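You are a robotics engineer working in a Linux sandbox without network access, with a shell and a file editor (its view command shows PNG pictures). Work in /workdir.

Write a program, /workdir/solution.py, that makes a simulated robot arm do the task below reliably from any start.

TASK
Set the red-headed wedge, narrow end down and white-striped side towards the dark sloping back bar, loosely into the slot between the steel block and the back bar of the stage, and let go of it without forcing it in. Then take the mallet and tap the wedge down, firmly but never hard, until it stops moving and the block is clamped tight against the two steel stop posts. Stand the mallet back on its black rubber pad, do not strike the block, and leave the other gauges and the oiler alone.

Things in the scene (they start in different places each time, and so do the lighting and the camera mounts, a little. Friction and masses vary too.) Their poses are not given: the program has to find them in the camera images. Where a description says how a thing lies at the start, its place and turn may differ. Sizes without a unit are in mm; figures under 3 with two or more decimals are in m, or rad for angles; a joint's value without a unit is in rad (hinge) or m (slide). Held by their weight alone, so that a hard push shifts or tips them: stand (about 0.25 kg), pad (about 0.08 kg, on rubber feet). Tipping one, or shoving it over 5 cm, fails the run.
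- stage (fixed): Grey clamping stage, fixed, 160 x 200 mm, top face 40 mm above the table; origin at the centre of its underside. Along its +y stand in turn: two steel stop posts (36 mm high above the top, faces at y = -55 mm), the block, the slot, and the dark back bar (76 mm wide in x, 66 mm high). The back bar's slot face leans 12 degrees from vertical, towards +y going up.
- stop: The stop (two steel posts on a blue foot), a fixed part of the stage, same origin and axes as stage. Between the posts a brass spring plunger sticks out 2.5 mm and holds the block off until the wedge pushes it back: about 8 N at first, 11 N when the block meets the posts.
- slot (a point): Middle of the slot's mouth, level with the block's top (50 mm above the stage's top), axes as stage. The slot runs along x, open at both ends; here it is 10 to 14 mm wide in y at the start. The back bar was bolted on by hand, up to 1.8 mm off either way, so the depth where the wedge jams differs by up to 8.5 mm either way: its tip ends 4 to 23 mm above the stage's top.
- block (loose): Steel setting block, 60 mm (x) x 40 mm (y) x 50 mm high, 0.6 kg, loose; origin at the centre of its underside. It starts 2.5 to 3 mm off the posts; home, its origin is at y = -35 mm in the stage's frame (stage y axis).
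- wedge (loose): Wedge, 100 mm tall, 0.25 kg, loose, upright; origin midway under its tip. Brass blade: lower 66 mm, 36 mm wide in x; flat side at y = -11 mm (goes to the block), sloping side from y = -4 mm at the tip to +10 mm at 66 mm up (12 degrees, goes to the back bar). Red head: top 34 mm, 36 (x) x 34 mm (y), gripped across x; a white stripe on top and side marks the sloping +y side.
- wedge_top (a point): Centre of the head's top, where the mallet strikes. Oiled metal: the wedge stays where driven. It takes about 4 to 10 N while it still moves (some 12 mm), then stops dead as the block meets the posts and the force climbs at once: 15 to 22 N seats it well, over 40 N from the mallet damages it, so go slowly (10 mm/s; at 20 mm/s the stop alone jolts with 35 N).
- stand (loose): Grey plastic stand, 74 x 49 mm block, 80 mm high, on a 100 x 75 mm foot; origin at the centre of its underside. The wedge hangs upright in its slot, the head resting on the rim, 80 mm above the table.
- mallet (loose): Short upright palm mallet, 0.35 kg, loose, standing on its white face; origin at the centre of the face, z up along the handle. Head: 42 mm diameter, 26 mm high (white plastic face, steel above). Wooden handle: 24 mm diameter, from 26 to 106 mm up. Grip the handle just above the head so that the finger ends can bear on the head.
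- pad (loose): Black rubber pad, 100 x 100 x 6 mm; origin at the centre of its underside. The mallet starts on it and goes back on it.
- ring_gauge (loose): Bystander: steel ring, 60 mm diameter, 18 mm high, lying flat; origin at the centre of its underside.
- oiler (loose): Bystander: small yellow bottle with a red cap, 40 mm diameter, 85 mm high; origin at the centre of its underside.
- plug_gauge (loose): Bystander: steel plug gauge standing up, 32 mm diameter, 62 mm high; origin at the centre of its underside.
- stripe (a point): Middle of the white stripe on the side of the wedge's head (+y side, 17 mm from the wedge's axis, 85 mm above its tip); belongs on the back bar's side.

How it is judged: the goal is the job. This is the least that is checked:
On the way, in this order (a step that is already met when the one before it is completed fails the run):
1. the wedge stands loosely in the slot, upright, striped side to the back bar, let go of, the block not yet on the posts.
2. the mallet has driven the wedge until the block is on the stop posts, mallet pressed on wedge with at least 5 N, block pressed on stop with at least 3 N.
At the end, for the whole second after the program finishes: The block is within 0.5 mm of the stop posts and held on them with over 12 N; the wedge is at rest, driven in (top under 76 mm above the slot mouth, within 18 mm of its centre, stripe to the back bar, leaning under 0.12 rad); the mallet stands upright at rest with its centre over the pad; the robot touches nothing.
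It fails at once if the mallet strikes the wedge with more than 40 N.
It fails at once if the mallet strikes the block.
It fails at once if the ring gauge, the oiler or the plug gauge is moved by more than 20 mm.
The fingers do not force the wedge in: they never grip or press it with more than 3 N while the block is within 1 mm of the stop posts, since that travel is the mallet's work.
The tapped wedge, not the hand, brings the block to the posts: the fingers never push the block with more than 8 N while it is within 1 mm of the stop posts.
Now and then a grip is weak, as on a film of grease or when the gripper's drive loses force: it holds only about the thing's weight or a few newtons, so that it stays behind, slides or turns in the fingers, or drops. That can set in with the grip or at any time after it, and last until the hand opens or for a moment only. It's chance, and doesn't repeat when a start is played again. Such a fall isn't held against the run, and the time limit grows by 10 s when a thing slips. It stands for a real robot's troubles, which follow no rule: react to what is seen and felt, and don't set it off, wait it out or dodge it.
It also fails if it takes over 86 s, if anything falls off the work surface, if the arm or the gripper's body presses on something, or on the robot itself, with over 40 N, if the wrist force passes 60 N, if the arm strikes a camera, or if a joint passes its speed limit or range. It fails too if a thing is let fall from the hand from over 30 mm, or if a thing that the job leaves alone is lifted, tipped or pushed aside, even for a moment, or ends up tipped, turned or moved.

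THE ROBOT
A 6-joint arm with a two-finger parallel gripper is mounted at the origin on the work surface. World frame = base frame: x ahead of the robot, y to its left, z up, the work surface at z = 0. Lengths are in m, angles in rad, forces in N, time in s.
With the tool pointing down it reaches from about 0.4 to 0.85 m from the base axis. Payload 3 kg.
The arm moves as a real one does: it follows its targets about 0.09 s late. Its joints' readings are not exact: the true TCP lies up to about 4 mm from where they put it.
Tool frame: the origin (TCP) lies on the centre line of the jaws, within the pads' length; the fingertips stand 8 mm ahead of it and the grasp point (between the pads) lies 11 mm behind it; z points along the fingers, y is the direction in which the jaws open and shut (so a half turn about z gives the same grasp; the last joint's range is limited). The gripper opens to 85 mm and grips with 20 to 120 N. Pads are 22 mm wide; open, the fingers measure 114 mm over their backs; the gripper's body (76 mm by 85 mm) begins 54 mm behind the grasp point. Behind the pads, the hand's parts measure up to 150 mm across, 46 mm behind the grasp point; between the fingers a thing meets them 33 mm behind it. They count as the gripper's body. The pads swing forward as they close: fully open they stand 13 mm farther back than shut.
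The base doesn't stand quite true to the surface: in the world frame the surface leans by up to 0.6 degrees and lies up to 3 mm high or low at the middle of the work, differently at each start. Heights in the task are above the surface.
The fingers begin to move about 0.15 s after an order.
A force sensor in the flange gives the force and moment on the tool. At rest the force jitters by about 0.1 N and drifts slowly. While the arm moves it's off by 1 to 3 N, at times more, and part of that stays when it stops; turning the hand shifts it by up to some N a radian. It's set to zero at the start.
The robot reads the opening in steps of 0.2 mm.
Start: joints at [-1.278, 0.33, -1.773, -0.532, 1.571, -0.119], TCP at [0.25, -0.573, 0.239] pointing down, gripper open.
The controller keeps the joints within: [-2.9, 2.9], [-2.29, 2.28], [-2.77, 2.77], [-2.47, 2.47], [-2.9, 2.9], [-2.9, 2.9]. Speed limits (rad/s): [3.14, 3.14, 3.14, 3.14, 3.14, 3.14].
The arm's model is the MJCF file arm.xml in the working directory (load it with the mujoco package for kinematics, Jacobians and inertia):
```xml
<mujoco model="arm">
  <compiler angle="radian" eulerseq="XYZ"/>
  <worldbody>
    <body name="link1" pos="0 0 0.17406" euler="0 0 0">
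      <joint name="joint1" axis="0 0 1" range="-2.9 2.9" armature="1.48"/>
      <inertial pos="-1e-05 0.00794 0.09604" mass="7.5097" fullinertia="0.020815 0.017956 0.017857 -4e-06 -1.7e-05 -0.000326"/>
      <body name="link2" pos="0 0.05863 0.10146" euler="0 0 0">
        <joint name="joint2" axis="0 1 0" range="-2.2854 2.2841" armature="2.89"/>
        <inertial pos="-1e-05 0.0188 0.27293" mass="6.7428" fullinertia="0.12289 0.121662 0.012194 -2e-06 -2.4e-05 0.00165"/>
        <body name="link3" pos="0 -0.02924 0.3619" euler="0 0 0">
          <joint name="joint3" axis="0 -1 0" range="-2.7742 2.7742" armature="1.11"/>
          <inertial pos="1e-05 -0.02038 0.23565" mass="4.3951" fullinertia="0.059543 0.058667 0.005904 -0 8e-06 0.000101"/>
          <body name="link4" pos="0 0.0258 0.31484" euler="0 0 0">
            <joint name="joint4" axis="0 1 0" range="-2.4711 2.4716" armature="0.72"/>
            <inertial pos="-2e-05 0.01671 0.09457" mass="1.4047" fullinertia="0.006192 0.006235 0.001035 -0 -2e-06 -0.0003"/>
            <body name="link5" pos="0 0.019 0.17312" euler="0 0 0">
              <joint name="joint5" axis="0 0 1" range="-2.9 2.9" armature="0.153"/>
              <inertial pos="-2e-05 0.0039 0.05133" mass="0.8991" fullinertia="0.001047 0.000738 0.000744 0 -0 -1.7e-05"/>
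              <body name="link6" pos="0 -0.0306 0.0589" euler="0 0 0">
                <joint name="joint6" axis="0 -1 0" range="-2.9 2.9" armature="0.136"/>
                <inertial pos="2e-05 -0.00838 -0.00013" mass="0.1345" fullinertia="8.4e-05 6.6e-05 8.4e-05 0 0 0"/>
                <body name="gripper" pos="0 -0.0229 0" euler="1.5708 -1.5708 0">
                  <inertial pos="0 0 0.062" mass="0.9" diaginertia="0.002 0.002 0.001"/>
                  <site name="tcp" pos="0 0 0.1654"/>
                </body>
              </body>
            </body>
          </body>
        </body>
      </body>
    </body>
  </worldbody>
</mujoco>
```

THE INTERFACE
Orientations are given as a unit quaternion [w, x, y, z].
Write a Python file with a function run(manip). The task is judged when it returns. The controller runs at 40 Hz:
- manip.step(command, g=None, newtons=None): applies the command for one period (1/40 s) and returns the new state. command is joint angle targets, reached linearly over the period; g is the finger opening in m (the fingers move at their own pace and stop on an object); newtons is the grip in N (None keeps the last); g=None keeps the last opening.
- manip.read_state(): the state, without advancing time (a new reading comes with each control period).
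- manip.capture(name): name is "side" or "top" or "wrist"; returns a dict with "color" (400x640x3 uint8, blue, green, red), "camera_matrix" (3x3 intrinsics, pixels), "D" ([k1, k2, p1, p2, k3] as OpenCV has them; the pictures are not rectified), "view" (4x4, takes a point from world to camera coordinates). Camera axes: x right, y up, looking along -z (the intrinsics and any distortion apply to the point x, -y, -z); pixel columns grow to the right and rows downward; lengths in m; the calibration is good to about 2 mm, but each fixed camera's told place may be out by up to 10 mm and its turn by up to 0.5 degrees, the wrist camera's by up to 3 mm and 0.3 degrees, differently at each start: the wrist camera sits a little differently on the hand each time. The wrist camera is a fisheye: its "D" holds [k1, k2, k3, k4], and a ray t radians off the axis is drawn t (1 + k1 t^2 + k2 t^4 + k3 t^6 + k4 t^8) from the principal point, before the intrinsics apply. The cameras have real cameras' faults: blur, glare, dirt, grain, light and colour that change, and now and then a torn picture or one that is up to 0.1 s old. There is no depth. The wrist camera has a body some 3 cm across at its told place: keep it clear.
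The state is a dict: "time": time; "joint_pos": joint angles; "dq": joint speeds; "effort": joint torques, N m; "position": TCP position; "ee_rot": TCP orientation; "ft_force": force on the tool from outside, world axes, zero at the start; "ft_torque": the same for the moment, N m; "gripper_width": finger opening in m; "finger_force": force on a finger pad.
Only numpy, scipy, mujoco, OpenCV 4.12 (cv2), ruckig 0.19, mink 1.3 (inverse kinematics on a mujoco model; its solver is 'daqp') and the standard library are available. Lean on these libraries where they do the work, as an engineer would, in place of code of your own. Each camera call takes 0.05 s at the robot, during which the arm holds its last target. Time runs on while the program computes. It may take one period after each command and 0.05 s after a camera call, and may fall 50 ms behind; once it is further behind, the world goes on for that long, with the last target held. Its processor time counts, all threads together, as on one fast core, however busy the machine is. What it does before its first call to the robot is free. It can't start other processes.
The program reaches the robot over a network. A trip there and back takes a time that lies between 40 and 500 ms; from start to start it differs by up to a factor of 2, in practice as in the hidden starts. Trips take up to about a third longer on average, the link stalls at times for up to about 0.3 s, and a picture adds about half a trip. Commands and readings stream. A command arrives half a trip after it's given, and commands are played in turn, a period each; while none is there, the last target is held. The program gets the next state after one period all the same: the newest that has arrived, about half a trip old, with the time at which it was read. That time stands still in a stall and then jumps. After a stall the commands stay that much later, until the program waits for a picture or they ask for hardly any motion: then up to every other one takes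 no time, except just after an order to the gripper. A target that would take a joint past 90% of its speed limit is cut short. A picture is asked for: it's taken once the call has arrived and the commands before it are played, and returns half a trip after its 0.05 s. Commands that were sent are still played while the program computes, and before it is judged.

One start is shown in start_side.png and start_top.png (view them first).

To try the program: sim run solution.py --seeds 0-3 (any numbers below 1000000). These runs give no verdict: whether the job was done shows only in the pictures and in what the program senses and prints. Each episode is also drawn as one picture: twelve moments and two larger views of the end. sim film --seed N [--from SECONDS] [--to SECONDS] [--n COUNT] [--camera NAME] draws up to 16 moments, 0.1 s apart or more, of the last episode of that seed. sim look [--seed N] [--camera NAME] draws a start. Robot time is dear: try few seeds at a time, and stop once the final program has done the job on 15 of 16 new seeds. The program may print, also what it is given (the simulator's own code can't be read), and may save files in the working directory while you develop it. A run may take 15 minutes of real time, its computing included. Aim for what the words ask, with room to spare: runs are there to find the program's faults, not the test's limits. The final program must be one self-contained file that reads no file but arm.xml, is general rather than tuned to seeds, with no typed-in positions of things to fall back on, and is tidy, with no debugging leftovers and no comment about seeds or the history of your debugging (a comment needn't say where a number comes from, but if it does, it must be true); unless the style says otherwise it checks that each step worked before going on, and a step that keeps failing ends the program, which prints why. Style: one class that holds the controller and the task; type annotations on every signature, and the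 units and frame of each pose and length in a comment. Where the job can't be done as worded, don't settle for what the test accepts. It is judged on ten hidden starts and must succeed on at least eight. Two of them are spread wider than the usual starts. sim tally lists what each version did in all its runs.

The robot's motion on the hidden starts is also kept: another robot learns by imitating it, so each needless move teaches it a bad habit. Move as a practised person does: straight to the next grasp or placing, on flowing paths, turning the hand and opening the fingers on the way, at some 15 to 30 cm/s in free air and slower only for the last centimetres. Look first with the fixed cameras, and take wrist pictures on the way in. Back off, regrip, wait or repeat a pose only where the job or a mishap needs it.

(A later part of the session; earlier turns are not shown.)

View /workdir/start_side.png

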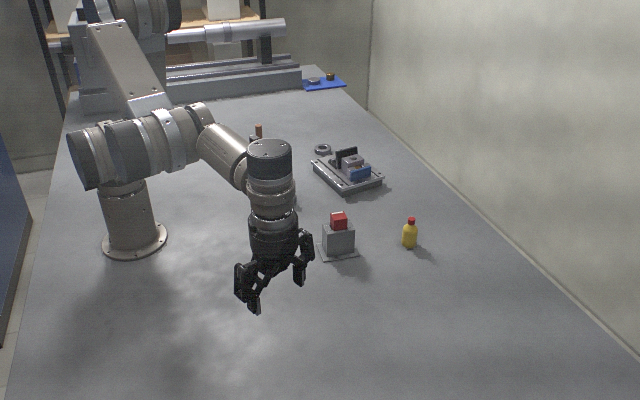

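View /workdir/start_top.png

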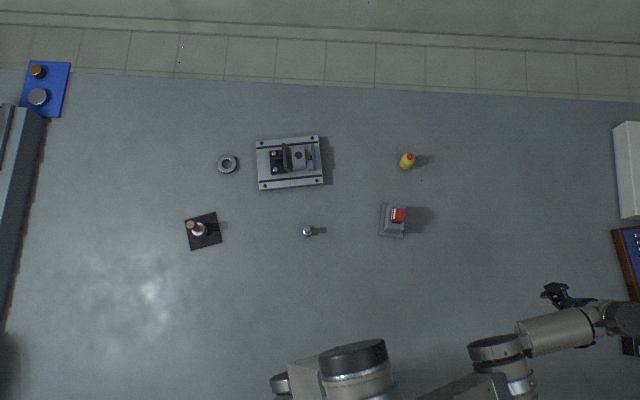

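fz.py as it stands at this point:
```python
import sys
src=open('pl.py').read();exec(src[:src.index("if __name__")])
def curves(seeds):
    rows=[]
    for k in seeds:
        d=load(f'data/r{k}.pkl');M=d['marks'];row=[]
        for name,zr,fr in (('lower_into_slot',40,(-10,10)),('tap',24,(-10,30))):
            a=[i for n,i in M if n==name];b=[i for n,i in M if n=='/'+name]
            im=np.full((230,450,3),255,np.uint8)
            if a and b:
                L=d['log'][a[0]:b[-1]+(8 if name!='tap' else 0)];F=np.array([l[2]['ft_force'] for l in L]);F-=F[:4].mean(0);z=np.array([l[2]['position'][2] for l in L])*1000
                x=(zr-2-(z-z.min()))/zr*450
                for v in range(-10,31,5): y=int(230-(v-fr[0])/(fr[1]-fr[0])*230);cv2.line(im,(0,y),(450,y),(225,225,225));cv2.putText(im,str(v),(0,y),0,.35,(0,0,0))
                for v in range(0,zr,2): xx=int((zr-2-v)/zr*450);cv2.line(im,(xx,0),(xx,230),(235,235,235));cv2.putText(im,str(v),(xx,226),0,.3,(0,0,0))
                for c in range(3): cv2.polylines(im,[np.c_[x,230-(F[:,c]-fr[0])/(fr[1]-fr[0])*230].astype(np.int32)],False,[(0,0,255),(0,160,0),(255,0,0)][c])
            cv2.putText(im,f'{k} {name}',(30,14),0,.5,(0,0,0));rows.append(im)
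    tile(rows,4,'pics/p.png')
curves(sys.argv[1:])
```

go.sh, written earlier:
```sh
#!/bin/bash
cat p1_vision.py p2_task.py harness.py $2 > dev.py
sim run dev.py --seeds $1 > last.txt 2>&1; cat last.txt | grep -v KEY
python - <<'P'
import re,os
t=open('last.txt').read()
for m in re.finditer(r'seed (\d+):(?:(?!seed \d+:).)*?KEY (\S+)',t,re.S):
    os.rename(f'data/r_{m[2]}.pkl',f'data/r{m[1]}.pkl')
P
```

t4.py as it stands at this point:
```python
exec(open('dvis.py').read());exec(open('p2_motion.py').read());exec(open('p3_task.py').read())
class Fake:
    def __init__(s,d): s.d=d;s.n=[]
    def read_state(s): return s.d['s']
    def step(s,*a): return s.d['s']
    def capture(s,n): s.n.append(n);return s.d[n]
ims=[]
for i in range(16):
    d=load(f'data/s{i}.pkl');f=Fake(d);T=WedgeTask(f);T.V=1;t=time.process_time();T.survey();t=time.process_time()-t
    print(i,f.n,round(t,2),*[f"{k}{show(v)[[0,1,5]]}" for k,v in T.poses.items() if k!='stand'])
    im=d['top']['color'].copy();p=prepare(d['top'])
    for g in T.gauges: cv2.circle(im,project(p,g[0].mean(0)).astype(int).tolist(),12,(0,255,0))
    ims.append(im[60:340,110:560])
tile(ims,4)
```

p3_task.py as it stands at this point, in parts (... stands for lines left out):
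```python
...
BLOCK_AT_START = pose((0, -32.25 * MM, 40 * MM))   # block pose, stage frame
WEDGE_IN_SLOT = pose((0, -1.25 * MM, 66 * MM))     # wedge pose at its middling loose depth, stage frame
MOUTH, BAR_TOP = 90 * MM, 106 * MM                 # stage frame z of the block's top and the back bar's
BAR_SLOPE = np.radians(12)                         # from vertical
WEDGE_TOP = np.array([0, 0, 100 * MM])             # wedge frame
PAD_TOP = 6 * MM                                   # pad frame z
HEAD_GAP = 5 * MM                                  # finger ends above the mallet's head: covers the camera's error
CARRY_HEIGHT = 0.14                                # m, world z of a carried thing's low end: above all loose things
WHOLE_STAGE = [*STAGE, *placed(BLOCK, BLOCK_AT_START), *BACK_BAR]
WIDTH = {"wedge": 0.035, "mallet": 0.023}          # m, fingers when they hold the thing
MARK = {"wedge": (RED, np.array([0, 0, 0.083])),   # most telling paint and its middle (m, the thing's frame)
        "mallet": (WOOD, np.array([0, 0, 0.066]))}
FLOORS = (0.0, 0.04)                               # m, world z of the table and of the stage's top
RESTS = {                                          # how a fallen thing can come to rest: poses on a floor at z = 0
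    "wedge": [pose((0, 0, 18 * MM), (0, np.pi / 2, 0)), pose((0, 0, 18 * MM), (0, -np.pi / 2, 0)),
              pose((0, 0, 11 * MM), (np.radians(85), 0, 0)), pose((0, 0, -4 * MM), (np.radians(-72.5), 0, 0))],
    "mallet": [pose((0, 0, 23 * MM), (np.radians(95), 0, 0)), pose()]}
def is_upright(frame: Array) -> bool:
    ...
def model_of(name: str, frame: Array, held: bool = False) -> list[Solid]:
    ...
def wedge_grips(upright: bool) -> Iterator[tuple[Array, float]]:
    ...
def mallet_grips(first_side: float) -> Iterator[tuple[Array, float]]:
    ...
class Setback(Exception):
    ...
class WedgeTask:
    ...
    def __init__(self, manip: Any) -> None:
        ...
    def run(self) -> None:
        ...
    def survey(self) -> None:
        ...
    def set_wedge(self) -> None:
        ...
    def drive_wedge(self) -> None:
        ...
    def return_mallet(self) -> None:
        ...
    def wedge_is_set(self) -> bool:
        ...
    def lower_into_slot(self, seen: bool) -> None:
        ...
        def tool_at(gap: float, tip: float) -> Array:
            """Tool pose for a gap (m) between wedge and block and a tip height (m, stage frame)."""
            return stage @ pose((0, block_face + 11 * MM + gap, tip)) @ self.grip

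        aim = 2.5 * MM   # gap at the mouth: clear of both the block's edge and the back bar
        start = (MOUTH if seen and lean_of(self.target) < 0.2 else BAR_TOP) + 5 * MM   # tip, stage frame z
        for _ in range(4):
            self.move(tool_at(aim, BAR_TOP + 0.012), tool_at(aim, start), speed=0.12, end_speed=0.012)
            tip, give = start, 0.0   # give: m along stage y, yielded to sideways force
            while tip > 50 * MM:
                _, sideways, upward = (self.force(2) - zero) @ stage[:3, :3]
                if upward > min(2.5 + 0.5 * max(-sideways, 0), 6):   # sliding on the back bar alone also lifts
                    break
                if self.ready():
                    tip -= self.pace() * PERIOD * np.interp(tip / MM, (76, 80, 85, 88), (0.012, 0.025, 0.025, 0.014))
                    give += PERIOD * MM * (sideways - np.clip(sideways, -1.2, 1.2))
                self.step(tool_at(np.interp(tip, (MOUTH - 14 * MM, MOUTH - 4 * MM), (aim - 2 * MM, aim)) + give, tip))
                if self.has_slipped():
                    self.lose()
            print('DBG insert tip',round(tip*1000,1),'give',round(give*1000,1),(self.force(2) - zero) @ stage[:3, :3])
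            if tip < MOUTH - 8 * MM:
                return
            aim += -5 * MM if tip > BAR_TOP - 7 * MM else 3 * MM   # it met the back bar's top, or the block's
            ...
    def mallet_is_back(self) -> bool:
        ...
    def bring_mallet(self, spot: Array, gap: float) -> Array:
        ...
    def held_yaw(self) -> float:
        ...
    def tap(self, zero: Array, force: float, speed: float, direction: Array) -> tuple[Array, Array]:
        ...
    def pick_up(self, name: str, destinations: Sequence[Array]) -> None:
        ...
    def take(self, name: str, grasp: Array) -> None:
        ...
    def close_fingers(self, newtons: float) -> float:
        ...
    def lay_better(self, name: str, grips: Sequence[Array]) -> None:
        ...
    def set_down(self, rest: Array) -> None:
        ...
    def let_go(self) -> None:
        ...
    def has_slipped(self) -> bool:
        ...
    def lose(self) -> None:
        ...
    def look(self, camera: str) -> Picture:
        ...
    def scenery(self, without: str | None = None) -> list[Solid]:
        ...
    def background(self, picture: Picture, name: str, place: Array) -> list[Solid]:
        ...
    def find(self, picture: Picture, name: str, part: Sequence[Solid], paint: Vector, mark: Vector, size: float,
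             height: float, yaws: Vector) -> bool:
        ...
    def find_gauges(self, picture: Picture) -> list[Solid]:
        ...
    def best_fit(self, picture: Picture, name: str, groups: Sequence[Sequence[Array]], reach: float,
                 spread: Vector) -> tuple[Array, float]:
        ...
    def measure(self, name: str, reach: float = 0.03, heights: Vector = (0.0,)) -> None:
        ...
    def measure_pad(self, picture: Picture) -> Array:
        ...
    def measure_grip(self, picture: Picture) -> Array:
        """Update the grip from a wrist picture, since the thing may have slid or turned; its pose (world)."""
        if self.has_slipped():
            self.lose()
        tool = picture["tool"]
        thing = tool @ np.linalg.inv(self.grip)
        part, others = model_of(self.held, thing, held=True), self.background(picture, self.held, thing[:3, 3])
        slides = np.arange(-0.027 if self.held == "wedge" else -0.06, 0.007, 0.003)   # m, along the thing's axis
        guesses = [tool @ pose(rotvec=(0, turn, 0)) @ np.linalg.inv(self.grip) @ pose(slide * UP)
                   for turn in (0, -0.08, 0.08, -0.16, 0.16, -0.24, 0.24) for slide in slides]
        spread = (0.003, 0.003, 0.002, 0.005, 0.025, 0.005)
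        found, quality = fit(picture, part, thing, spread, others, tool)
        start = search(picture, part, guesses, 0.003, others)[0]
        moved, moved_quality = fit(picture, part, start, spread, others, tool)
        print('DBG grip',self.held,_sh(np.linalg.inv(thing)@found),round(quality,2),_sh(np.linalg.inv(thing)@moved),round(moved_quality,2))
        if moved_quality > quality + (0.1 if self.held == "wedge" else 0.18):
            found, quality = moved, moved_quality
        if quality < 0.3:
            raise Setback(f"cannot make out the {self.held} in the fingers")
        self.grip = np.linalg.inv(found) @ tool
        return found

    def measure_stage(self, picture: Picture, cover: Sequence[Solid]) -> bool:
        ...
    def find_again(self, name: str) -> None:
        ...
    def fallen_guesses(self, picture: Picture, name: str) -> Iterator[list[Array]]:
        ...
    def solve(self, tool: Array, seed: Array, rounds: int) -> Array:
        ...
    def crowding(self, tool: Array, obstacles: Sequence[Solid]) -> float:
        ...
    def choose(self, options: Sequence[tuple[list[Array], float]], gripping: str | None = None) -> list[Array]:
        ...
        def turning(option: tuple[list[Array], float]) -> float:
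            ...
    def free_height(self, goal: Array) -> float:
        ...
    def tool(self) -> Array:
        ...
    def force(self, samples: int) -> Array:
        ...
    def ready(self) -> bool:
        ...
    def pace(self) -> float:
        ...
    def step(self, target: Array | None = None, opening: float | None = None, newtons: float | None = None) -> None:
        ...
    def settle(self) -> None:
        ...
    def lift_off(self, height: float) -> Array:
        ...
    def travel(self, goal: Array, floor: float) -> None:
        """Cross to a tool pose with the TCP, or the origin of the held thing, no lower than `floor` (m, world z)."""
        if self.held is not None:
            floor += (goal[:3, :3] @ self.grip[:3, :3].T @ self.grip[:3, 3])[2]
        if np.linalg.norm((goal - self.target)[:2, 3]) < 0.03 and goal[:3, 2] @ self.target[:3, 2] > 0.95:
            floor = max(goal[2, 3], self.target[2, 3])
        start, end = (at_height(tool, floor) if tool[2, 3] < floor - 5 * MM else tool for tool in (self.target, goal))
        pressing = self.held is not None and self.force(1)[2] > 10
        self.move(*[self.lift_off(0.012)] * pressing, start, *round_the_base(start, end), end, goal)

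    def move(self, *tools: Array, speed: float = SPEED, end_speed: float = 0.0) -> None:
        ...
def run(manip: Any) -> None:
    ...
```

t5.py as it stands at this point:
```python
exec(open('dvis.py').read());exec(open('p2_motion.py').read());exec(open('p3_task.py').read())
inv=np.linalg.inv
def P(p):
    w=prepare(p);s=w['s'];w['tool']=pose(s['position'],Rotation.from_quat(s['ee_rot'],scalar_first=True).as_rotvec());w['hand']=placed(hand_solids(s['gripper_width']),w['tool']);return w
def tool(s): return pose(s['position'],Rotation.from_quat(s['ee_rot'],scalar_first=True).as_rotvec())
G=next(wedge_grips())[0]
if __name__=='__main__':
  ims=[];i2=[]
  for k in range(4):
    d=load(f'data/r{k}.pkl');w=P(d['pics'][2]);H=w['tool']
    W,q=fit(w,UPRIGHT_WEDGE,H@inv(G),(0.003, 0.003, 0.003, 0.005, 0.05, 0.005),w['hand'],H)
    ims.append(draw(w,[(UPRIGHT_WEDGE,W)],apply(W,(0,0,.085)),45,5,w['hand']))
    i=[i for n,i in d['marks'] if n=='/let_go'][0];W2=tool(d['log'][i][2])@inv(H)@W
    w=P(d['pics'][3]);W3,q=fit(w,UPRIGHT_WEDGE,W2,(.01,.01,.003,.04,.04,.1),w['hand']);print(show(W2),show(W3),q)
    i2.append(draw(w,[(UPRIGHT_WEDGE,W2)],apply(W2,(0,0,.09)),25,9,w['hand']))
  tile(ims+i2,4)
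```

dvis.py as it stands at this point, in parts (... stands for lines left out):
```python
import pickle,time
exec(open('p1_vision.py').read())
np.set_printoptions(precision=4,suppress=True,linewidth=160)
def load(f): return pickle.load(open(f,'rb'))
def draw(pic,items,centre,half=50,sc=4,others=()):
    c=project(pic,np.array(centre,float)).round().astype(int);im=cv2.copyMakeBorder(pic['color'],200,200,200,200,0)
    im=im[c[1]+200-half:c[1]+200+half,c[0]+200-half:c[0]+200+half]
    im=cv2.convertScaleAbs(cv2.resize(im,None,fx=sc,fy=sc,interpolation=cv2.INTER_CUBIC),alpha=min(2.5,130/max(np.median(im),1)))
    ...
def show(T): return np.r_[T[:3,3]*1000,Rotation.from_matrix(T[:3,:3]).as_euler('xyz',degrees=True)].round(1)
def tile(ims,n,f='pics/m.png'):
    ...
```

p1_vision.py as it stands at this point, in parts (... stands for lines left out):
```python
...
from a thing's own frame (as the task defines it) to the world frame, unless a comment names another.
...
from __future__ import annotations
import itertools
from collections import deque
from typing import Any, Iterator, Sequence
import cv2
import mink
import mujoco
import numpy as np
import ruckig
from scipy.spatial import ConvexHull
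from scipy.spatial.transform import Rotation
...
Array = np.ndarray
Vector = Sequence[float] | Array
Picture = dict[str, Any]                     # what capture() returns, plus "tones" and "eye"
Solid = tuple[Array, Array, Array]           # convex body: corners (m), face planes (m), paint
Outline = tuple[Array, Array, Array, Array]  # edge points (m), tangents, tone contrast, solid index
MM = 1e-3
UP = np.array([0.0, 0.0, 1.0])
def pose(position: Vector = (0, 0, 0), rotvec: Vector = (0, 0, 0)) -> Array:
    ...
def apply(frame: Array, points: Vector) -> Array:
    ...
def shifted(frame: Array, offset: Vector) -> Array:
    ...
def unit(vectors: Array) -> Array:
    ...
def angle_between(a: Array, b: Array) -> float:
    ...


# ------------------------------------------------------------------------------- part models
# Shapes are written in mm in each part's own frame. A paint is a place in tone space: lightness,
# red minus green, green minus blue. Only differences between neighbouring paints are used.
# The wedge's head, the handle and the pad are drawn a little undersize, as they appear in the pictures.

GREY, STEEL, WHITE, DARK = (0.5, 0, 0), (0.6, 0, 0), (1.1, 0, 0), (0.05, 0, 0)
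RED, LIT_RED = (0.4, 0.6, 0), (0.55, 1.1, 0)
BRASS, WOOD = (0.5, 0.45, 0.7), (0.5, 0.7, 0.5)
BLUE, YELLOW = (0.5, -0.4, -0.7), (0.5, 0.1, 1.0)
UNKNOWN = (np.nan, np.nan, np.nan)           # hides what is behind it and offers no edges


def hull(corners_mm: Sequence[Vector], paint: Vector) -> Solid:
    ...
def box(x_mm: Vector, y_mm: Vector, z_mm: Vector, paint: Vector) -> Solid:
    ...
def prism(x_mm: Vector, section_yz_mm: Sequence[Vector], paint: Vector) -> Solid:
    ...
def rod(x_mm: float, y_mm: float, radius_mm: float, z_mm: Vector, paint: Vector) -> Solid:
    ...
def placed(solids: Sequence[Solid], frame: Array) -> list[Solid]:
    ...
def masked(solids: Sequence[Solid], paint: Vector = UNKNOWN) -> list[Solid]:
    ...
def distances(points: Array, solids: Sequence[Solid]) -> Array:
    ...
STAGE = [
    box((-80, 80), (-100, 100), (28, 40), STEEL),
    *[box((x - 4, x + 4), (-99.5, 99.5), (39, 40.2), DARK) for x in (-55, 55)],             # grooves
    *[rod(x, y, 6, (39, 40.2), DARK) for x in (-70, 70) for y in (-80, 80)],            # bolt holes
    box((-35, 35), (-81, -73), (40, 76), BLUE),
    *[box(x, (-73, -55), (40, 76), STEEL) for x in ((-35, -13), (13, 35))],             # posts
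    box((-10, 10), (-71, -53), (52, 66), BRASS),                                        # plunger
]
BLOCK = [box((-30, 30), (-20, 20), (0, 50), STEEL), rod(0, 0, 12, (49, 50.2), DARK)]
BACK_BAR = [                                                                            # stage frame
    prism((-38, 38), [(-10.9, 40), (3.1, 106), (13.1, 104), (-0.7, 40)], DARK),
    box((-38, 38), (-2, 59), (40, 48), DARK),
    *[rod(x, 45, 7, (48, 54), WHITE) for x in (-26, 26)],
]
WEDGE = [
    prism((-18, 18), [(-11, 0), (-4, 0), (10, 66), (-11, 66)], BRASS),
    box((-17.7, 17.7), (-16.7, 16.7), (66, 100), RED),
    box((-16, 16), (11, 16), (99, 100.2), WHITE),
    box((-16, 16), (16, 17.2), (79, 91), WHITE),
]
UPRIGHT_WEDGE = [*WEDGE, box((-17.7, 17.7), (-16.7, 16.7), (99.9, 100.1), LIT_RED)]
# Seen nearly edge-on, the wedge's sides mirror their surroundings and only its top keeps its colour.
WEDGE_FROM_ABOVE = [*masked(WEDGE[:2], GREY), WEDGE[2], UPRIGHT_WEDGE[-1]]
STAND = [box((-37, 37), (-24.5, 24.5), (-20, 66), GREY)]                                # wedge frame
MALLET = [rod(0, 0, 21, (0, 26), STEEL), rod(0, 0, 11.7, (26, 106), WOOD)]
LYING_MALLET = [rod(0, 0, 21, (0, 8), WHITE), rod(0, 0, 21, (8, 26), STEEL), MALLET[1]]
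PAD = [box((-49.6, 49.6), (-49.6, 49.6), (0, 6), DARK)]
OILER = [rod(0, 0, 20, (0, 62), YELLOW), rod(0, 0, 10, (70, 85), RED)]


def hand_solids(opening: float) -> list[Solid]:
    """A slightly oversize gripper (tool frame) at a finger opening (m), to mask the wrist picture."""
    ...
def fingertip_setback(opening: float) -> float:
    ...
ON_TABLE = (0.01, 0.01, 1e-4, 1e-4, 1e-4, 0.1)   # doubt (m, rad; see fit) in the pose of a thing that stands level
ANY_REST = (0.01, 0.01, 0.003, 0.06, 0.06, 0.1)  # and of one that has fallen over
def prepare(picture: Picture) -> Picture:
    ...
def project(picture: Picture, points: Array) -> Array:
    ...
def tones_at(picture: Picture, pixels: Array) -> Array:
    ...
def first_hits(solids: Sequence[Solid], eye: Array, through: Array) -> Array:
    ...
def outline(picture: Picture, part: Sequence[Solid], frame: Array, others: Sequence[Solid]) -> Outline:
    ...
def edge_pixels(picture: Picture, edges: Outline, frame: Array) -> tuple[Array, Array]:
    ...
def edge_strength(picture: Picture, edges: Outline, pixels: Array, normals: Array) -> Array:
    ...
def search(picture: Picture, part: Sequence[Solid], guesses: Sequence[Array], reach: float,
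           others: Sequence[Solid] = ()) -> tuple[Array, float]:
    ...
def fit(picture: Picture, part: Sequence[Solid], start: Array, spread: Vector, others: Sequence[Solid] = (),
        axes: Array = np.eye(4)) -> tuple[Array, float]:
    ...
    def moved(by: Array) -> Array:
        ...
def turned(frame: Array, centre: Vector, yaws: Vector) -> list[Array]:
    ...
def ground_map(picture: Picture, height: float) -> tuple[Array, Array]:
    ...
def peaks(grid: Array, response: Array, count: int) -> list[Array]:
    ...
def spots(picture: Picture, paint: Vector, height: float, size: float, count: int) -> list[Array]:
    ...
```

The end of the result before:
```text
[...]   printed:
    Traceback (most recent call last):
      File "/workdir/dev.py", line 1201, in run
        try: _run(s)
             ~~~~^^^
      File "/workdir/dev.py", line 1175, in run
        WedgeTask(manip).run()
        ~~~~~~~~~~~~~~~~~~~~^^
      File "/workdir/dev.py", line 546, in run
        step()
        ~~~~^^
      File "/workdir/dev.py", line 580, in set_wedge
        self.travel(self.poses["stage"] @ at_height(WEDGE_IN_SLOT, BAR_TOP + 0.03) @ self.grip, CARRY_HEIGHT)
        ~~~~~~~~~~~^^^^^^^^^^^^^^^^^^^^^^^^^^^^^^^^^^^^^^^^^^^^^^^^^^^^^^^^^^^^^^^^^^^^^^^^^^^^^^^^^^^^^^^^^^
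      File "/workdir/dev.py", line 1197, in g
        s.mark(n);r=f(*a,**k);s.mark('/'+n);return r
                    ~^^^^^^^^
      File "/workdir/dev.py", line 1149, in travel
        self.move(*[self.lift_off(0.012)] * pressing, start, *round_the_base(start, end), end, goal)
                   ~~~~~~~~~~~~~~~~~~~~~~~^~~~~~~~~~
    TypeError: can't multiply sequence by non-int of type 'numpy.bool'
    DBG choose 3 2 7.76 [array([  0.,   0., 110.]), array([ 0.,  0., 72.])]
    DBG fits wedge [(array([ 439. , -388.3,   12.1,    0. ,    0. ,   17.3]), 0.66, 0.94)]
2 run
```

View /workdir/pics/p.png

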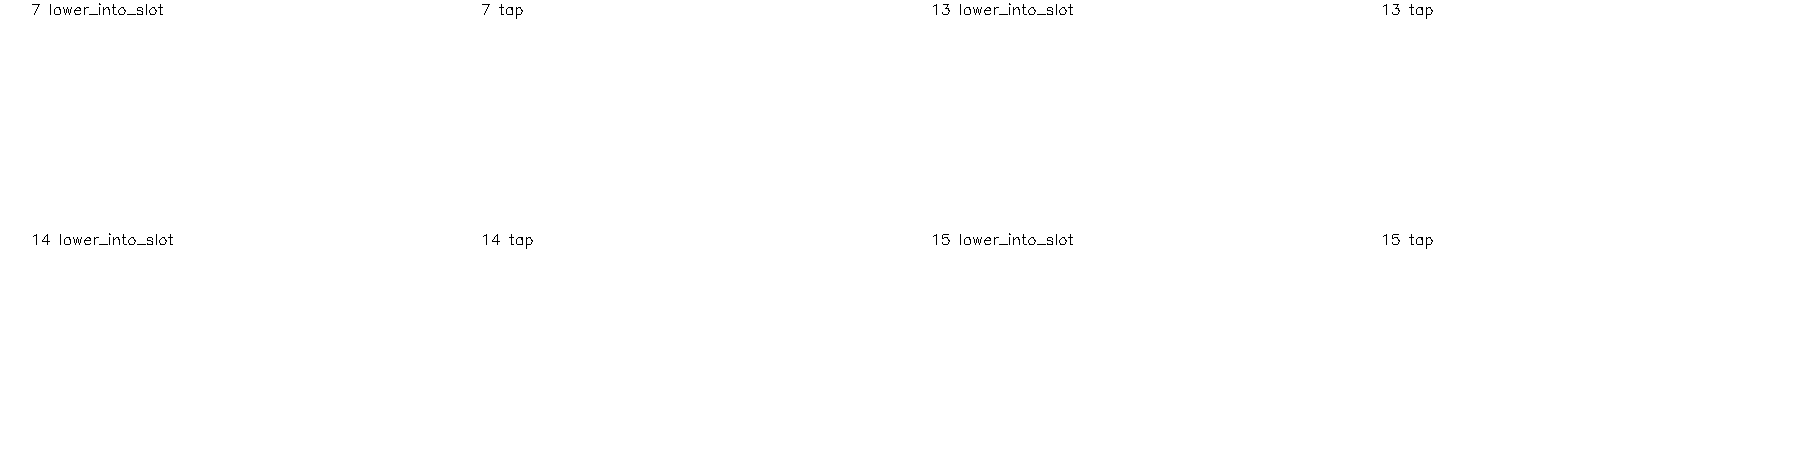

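```bash
cd /workdir; python - <<'E'
s=open('p3_task.py').read()
s=s.replace('''        pressing = self.held is not None and self.force(1)[2] > 10
        self.move(*[self.lift_off(0.012)] * pressing, start,''','''        unload = [self.lift_off(0.012)] if self.held == "mallet" and self.force(1)[2] > 10 else []
        self.move(*unload, start,''')
open('p3_task.py','w').write(s)
E
./go.sh 7 weak.py | grep -v 'choose\|drawn\|pad'; grep -q Traceback last.txt || { ./go.sh 13 weak.py | grep -v 'choose\|drawn\|pad'; ./go.sh 14,15 flip.py | grep -v 'drawn\|pad'; python fz.py 7 13 14 15; }
```

View /workdir/pics/p.png

```text
seed 7: ran (34.16 s, 0.53 s of it while the program computed)
  peaks (forces smoothed over 0.04 s; joint_speed as a share of its limit): {'wrist_N': 17.12, 'joint_speed': 0.52}
  printed:
    DBG fits wedge [(array([ 353.9, -285.1,   12.8,   -0. ,   -0. ,    0.9]), 0.6, 0.89)]
    DBG grip wedge [ 1.5  1.5 -1.1  0.9 -0.   0. ] 0.77 [ 1.7  2.5 -5.  -0.1 -0.   0. ] 0.78
    DBG slot [502.6  48.2   1.2   0.    0.  -11.4] 0.85 [  3.5 -33.2  40.    0.    0.   -0. ]
    DBG insert tip 61.1 give -0.7 [-0.84 -6.74  5.97]
    DBG fits wedge [(array([502.9,  47.7,  49.7,  -0.2,  -0.1, -12.4]), 0.5, 0.8)]
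    DBG fits mallet [(array([618. , 277.8,   9.8,  -0. ,   0. ,  -0.3]), 0.53, 0.8)]
    DBG grip mallet [ 1.4 -3.  -0.6 -0.7  0.  -0. ] 0.63 [-0.2 -2.   2.8 -1.6  0.  -0. ] 0.52
    LOOSE
    DBG touch -5.7
    The wedge slid 17.3 mm under 8 N; the last tap, of 21 N, moved it 0.1 mm.
    25.2 s: trying to put the mallet back: the mallet slipped out of the fingers
    DBG fits mallet [(array([498.4,  34.2, 143. ,  -0.2,  -0.1,  -0.1]), 0.43, 0.65)]
    DBG fits mallet [(array([500.6,  41.1, 141.8,  -0. ,   0. ,   0.2]), 0.29, 0.54)]
    DBG grip mallet [-0.2  0.7 -2.5 -0.6 -0.  -0. ] 0.6 [  3.2   2.4 -16.7   4.5   0.1   0. ] 0.66
    DBG fits mallet [(array([618.7, 280.6,  10.4,  -0. ,  -0.1,  -0. ]), 0.54, 0.67)]
1 run
seed 13: ran (41.92 s, 0.62 s of it while the program computed)
  peaks (forces smoothed over 0.04 s; joint_speed as a share of its limit): {'wrist_N': 20.77, 'joint_speed': 0.62}
  printed:
    DBG fits wedge [(array([501.1, 331.9,  11.5,  -0. ,   0. ,  -5.2]), 0.56, 0.98), (array([501.1, 331.8,  12.2,   0. ,  -0. , 175.2]), 0.41, 0.67)]
    DBG grip wedge [-1.6  0.3 -0.2 -0.4 -0.  -0. ] 0.86 [-1.7  0.7 -1.6 -0.6 -0.  -0. ] 0.89
    DBG slot [635.9  92.    1.   -0.   -0.  -10.5] 0.87 [  5.3 -31.9  40.    0.    0.    0. ]
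    DBG insert tip 54.5 give -0.1 [-0.14 -2.14  4.16]
    DBG fits wedge [(array([636.8,  92.7,  50.4,  -0.2,   0. , -10.9]), 0.49, 0.84), (array([637.1,  93.2,  47.2,   0.1,  -0. , 166.2]), 0.4, 0.46)]
    DBG fits mallet [(array([ 453.9, -198.5,    5.7,   -0. ,    0. ,    0.1]), 0.57, 0.89)]
    DBG grip mallet [-1.1  0.5 -0.8  1.6 -0.  -0. ] 0.75 [-0.8  4.  -2.7  4.6 -0.   0. ] 0.76
    LOOSE
    DBG touch -0.3
    The wedge slid 19.0 mm under 10 N; the last tap, of 24 N, moved it 0.1 mm.
    29.6 s: trying to put the mallet back: the mallet slipped out of the fingers
    DBG fits mallet [(array([ 437.8, -173.8,    5.5,   -0. ,   -0. ,    0. ]), 0.0, 0.0)]
    DBG fits mallet [(array([645.6,  87.9, 136.6,   0.7,  -0.4,  -0.1]), 0.34, 0.82), (array([688.8, 222.4,  63. ,  95.6,  -0. ,  13.3]), 0.3, 0.43), (array([678.8, 119.1,  39.9,   0. ,  -0. ,   0.1]), 0.25, 0.36)]
    DBG fits mallet [(array([642.4,  79.9, 137.1,   0. ,   0. ,   0.1]), 0.33, 0.66)]
    DBG grip mallet [-0.1  3.7  1.   2.7 -0.1  0. ] 0.73 [-0.3  4.6  0.5  3.5 -0.   0. ] 0.78
    DBG fits mallet [(array([ 453.7, -198.1,    5.2,   -0.1,   -0. ,   -0.1]), 0.58, 0.89)]
1 run
seed 14: ran (30.79 s, 0.37 s of it while the program computed)
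  peaks (forces smoothed over 0.04 s; joint_speed as a share of its limit): {'wrist_N': 18.29, 'joint_speed': 0.44}
  printed:
    DBG choose 3 2 6.99 [array([-0., -0., 90.]), array([  0.,  -0., 105.])]
    DBG fits wedge [(array([ 531.5, -239.6,   13.5,    0. ,    0. ,   -0.8]), 0.66, 0.92)]
    DBG grip wedge [ 0.8  0.6  1.2 -0.6 -0.   0. ] 0.67 [ 0.5  7.2 -1.1  5.   0.   0. ] 0.66
    DBG slot [655.4  28.4   1.7   0.   -0.   13.5] 0.95 [  0.  -32.2  40.   -0.    0.   -0. ]
    DBG insert tip 62.0 give -1.1 [-0.58 -1.83  4.97]
    DBG fits wedge [(array([656.7,  24.7,  63.7,  -0.2,   0.1,  13.2]), 0.66, 0.86)]
    DBG choose 576 2 3.95 [array([45., -0., 90.]), array([45., -0., 90.])]
    DBG fits mallet [(array([518.6, 268.3,   4.8,   0. ,   0. ,   0.1]), 0.62, 0.9)]
    DBG choose 12 1 0.0 [array([45.,  0., 90.])]
    DBG grip mallet [ 0.6  0.5 -0.9 -0.4  0.1  0. ] 0.82 [ 1.1 -0.2  1.4  0.2  0.   0. ] 0.79
    DBG touch -2.3
    The wedge slid 11.0 mm under 7 N; the last tap, of 22 N, moved it 0.0 mm.
    DBG choose 12 1 0.0 [array([46., -0., 90.])]
    DBG grip mallet [ 0.  -1.5 -0.8 -0.5  0.   0. ] 0.77 [  2.   18.5 -17.1  13.7   0.    0. ] 0.34
    DBG fits mallet [(array([519.2, 269.4,   4.5,   0.1,   0. ,   0.1]), 0.63, 0.91)]
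seed 15: ran (46.59 s, 0.65 s of it while the program computed)
  peaks (forces smoothed over 0.04 s; joint_speed as a share of its limit): {'wrist_N': 28.12, 'joint_speed': 0.53}
  printed:
    DBG choose 3 2 7.76 [array([  0.,   0., 110.]), array([ 0.,  0., 72.])]
    DBG fits wedge [(array([ 439. , -388.3,   12.2,    0. ,    0. ,   17.2]), 0.66, 0.94)]
    DBG grip wedge [-2.1  1.3  0.3  0.5 -0.   0. ] 0.46 [-2.3  6.8 -4.6  5.7  0.   0. ] 0.64
    DBG slot [563.2 -83.3  -1.6   0.   -0.  -19.3] 0.91 [ -0.5 -32.5  40.   -0.    0.    0. ]
    DBG insert tip 82.3 give 0.0 [-2.16  0.72  7.96]
    DBG insert tip 81.4 give 0.0 [-1.25  1.13  7.28]
    DBG fits wedge [(array([567.6, -82.4, 107.8,  -0. ,  -0.1, -19.2]), 0.22, 0.22)]
    DBG fits wedge [(array([567.3, -82.6, 107.7,  -0. ,  -0.1, -19.7]), 0.22, 0.22)]
    11.2 s: trying to set the wedge: the wedge is not where it was expected
    DBG slot [563.5 -83.2  -1.2   0.   -0.  -18.9] 0.92 [ -0.1 -32.2  40.    0.   -0.    0. ]
    DBG fits wedge [(array([567. , -79.8,  73. ,   0.1,   0. , -17.6]), 0.23, 0.32)]
    DBG slot [564.1 -82.9  -0.8   0.    0.  -19. ] 0.94 [ -0.3 -32.   40.    0.   -0.   -0. ]
    DBG fits wedge [(array([631.7, 161.3,   7.2,  82.4,   0.8,  -7.1]), 0.52, 0.89), (array([631.8, 161.4,   7.2,  82.4,   0.8,  -7.2]), 0.39, 0.89), (array([627.5, 168.9,  -7.6, -69.9,  -0.2, 177. ]), 0.37, 0.54), (array([627.6, 168.9,  -7.6, -69.9,  -0.1, 177. ]), 0.37, 0.56)]
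    DBG choose 8 8 7.59 [array([ 22.,  -2., -97.]), array([ -57.,   20., -109.])]
    DBG fits wedge [(array([635.5, 160.7,   8.7,  84.2,   1.3,  -6.2]), 0.58, 0.87)]
    DBG grip wedge [ 3.   2.1 -0.2  1.   0.   0. ] 0.62 [ 2.8 10.2  2.6  5.1  0.   0. ] 0.66
    DBG insert tip 72.4 give -4.7 [ 0.18 -3.04  4.4 ]
    DBG fits wedge [(array([561.8, -87.6,  66.4,   0.4,  -0.4, -19.1]), 0.64, 0.96)]
    DBG choose 576 3 3.67 [array([-45.,  -0., -90.]), array([-45.,  -0., -90.])]
    DBG fits mallet [(array([462.6, 370.5,   7.4,  -0. ,   0. ,   0.1]), 0.49, 0.64)]
    DBG choose 12 1 0.0 [array([-45.,  -0., -90.])]
    DBG grip mallet [ 3.1  1.7 -2.9 -0.7  0.  -0. ] 0.48 [ 4.1 -9.3 -6.9 -5.5  0.  -0. ] 0.65
    DBG touch -8.4
    The wedge slid 11.5 mm under 7 N; the last tap, of 21 N, moved it 0.1 mm.
    DBG choose 12 1 0.0 [array([-44.,  -0., -90.])]
    DBG grip mallet [ 0.4 -0.3 -1.3  0.1  0.  -0. ] 0.55 [-1.  -9.8  6.1 -7.9 -0.  -0. ] 0.67
    DBG fits mallet [(array([458.2, 383. ,   8.1,   0. ,   0. ,   0.4]), 0.56, 0.69)]
2 run
```

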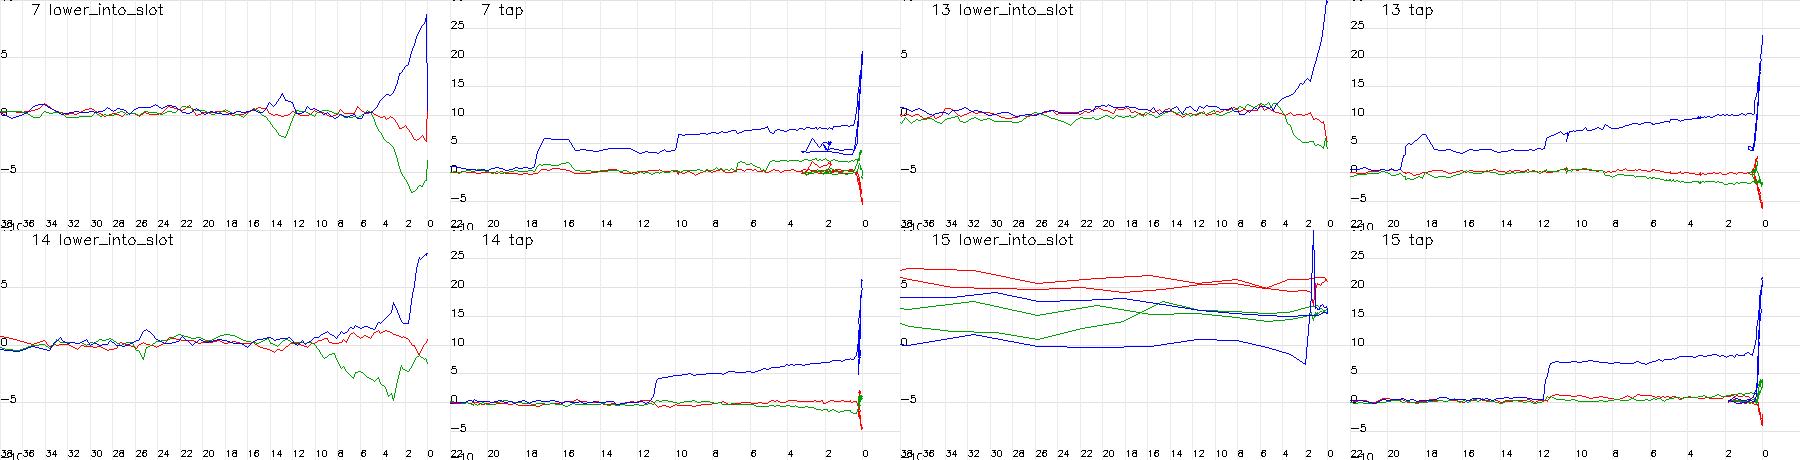

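```bash
cd /workdir; cat > t8.py <<'E'
src=open('t5.py').read().replace("wedge_grips()","wedge_grips(True)");exec(src[:src.index("if __name__")])
ims=[]
d=load('data/r15.pkl');print([(i,p['name'],p['i']) for i,p in enumerate(d['pics'])])
n=len(d['pics'])
for k,j,M in ((15,n-4,(462.6,370.5,7.4)),(15,n-1,(458.2,383,8.1)),(7,4,(618,277.8,9.8)),(7,-1,(618.7,280.6,10.4))):
    w=P(load(f'data/r{k}.pkl')['pics'][j]);M=pose(np.array(M)/1000)
    ims.append(draw(w,[(MALLET,M)],apply(M,(0,0,.04)),45,5,w['hand']+placed(PAD,shifted(M,(0,0,-.006)))))
for j in (2,n-3,n-2,n-6):
    w=P(d['pics'][j]);ims.append(draw(w,[],w['tool'][:3,3],45,5))
tile(ims,4)
E
python t8.py
```

View /workdir/pics/m.png

```text
[(0, 'top', 0), (1, 'wrist', 106), (2, 'wrist', 243), (3, 'wrist', 417), (4, 'wrist', 417), (5, 'wrist', 417), (6, 'wrist', 450), (7, 'wrist', 561), (8, 'wrist', 702), (9, 'wrist', 867), (10, 'wrist', 979), (11, 'wrist', 1164), (12, 'wrist', 1570), (13, 'wrist', 1718)]
```

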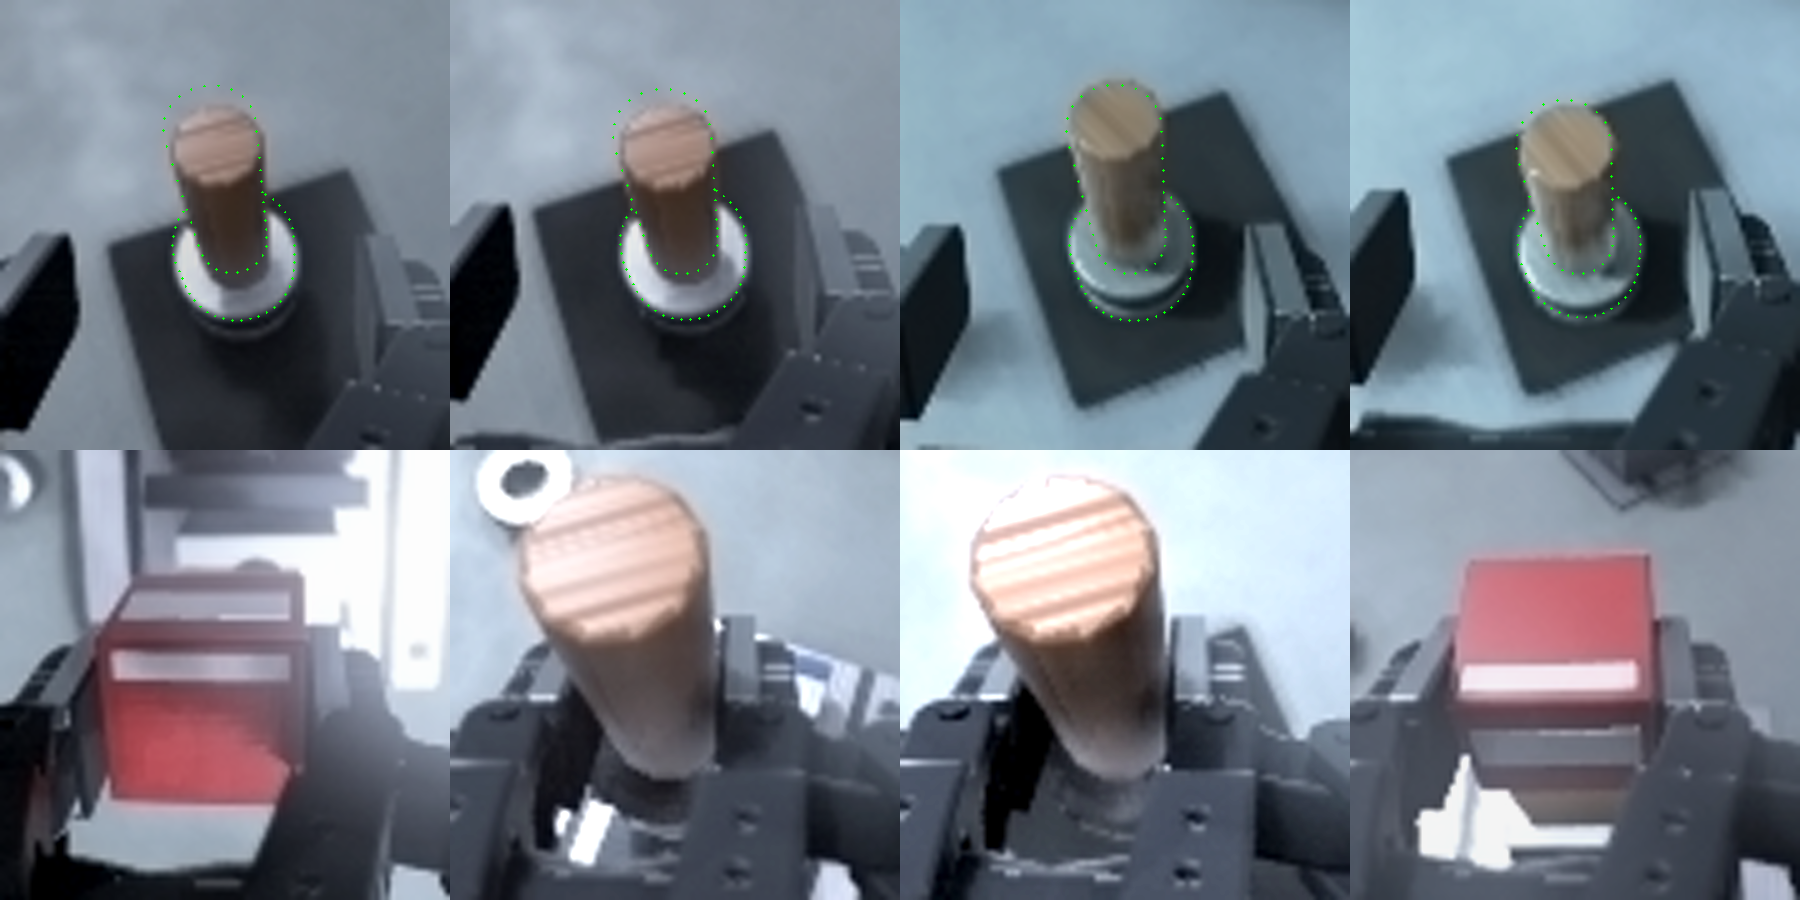

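```bash
cd /workdir; python - <<'E'
s=open('p1_vision.py').read()
def rep(a,b):
    global s
    assert a in s,a
    s=s.replace(a,b)
def block(a,b,new):
    global s
    i=s.index(a);j=s.index(b,i);s=s[:i]+new+s[j:]
rep("MALLET = [rod(0, 0, 21, (0, 26), STEEL), rod(0, 0, 11.7, (26, 106), WOOD)]","MALLET = [rod(0, 0, 20.8, (0, 25.8), DIM), rod(0, 0, 21, (25.8, 26), STEEL), rod(0, 0, 11.7, (26, 106), WOOD)]")
rep("MALLET[1]]","MALLET[-1]]")
rep("GREY, STEEL, WHITE, DARK = (0.5, 0, 0), (0.6, 0, 0), (1.1, 0, 0), (0.05, 0, 0)","DARK, DIM, GREY, STEEL, WHITE = (0.05, 0, 0), (0.28, 0, 0), (0.5, 0, 0), (0.6, 0, 0), (1.1, 0, 0)")
open('p1_vision.py','w').write(s)
s=open('p3_task.py').read()
block("        guesses = [tool @ pose(rotvec=(0, turn, 0))","        if quality < 0.3:",'''        spread = (0.003, 0.003, 0.002, 0.005, 0.02, 0.005)   # tool frame: only the jaws' axis lets it turn
        found, quality = fit(picture, part, thing, spread, others, tool)
        for turns, margin in (((0,), 0.12), ((-0.08, 0.08, -0.16, 0.16, -0.24, 0.24), 0.3)):
            if quality + margin < 1:
                guesses = [tool @ pose(rotvec=(0, turn, 0)) @ np.linalg.inv(self.grip) @ pose(slide * UP)
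                           for turn in turns for slide in slides]
                rival = fit(picture, part, search(picture, part, guesses, 0.002, others)[0], spread, others, tool)
                print('DBG grip',self.held,_sh(np.linalg.inv(thing)@found),round(quality,2),_sh(np.linalg.inv(thing)@rival[0]),round(rival[1],2))
                if rival[1] > quality + margin:
                    found, quality = rival
''')
rep("np.interp(tip / MM, (76, 80, 85, 88), (0.012, 0.025, 0.025, 0.014))","(0.016 if tip > 76 * MM else 0.012)")
rep("if tip < MOUTH - 8 * MM:","if tip < MOUTH - 11 * MM:")
rep("aim += -5 * MM if tip > BAR_TOP - 7 * MM else 3 * MM","aim += -5 * MM if tip > BAR_TOP - 10 * MM else 3 * MM")
open('p3_task.py','w').write(s)
E
cat > t9.py <<'E'
src=open('t5.py').read().replace("wedge_grips()","wedge_grips(True)");exec(src[:src.index("if __name__")])
ims=[]
for k,j,M in ((15,10,(462.6,370.5,7.4)),(15,-1,(458.2,383,8.1)),(7,4,(618,277.8,9.8)),(7,-1,(618.7,280.6,10.4)),(14,4,(518.6,268.3,4.8)),(13,4,(453.9,-198.5,5.7)),(11,4,(392.4,422.6,-.2)),(8,4,(463.5,315.4,6.5))):
    w=P(load(f'data/r{k}.pkl')['pics'][j]);M=pose(np.array(M)/1000);o=w['hand']+placed(PAD,shifted(M,(0,0,-.006)))
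    M,sc=search(w,MALLET,[M],.03,o);M,q=fit(w,MALLET,M,(.01,.01,.0007,.004,.004,.1),o);print(show(M),sc,q)
    ims.append(draw(w,[(MALLET,M)],apply(M,(0,0,.04)),45,5,o))
tile(ims,4)
E
python t9.py; sed -i 's/T.V=1;//' t4.py; python t4.py | sed 's/.*mallet//' | tr '\n' ' '
```

View /workdir/pics/m.png

```text
[461.4 376.9   7.3  -0.    0.   -0.4] 0.51405268907547 0.6944444444444444
[457.5 387.3   8.   -0.    0.    0.1] 0.5743492841720581 0.8169014084507042
[618.1 277.    9.8  -0.    0.   -0.2] 0.5531681180000305 0.8169014084507042
[618.1 282.5  10.4  -0.   -0.    0.2] 0.5709920525550842 0.7794117647058824
[518.5 268.8   4.7   0.    0.    0.2] 0.6506565809249878 0.9565217391304348
[ 453.9 -199.1    5.6   -0.     0.    -0. ] 0.5817160606384277 0.9565217391304348
[392.4 422.9  -0.2  -0.   -0.   -0.1] 0.5908783674240112 0.9565217391304348
[463.3 317.6   6.4  -0.   -0.    0.1] 0.5966721177101135 0.9154929577464789
[ 420.6 -228.1    0. ] block[ 692.2 -119.7  -19.8] [471.8 362.8   0. ] block[656.  -57.9  17.9] [ 366.  -403.6    0. ] block[544.4 -46.2 -16.6] [414.9 390.9   0. ] block[ 572.7 -151.8    3.4] [495.6 366.9   0. ] block[536.5  84.5 -17.1] [ 551.4 -302.     0. ] block[604.5  -2.1  -9.2] [ 514.  -306.4    0. ] block[ 688.7 -155.9   -4.8] [619.3 281.5   0. ] block[499.   16.7 -10.8] [463.8 314.6   0. ] block[581.1 -45.7  11.4] [ 462.9 -250.4    0. ] block[693.2 -93.3  11. ] [462.2 219.9   0. ] block[594.6 -40.  -14.4] [378.3 421.    0. ] block[601.7 -68.5 -18.7] [ 438.  -202.9    0. ] block[598.4  70.3 -13.1] [ 472.3 -190.6    0. ] block[648.5  72.1  -9.6] [515.4 279.5   0. ] block[662.3  10.   14.9] [458.6 386.5   0. ] block[ 557.2 -108.8  -18.2]
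```

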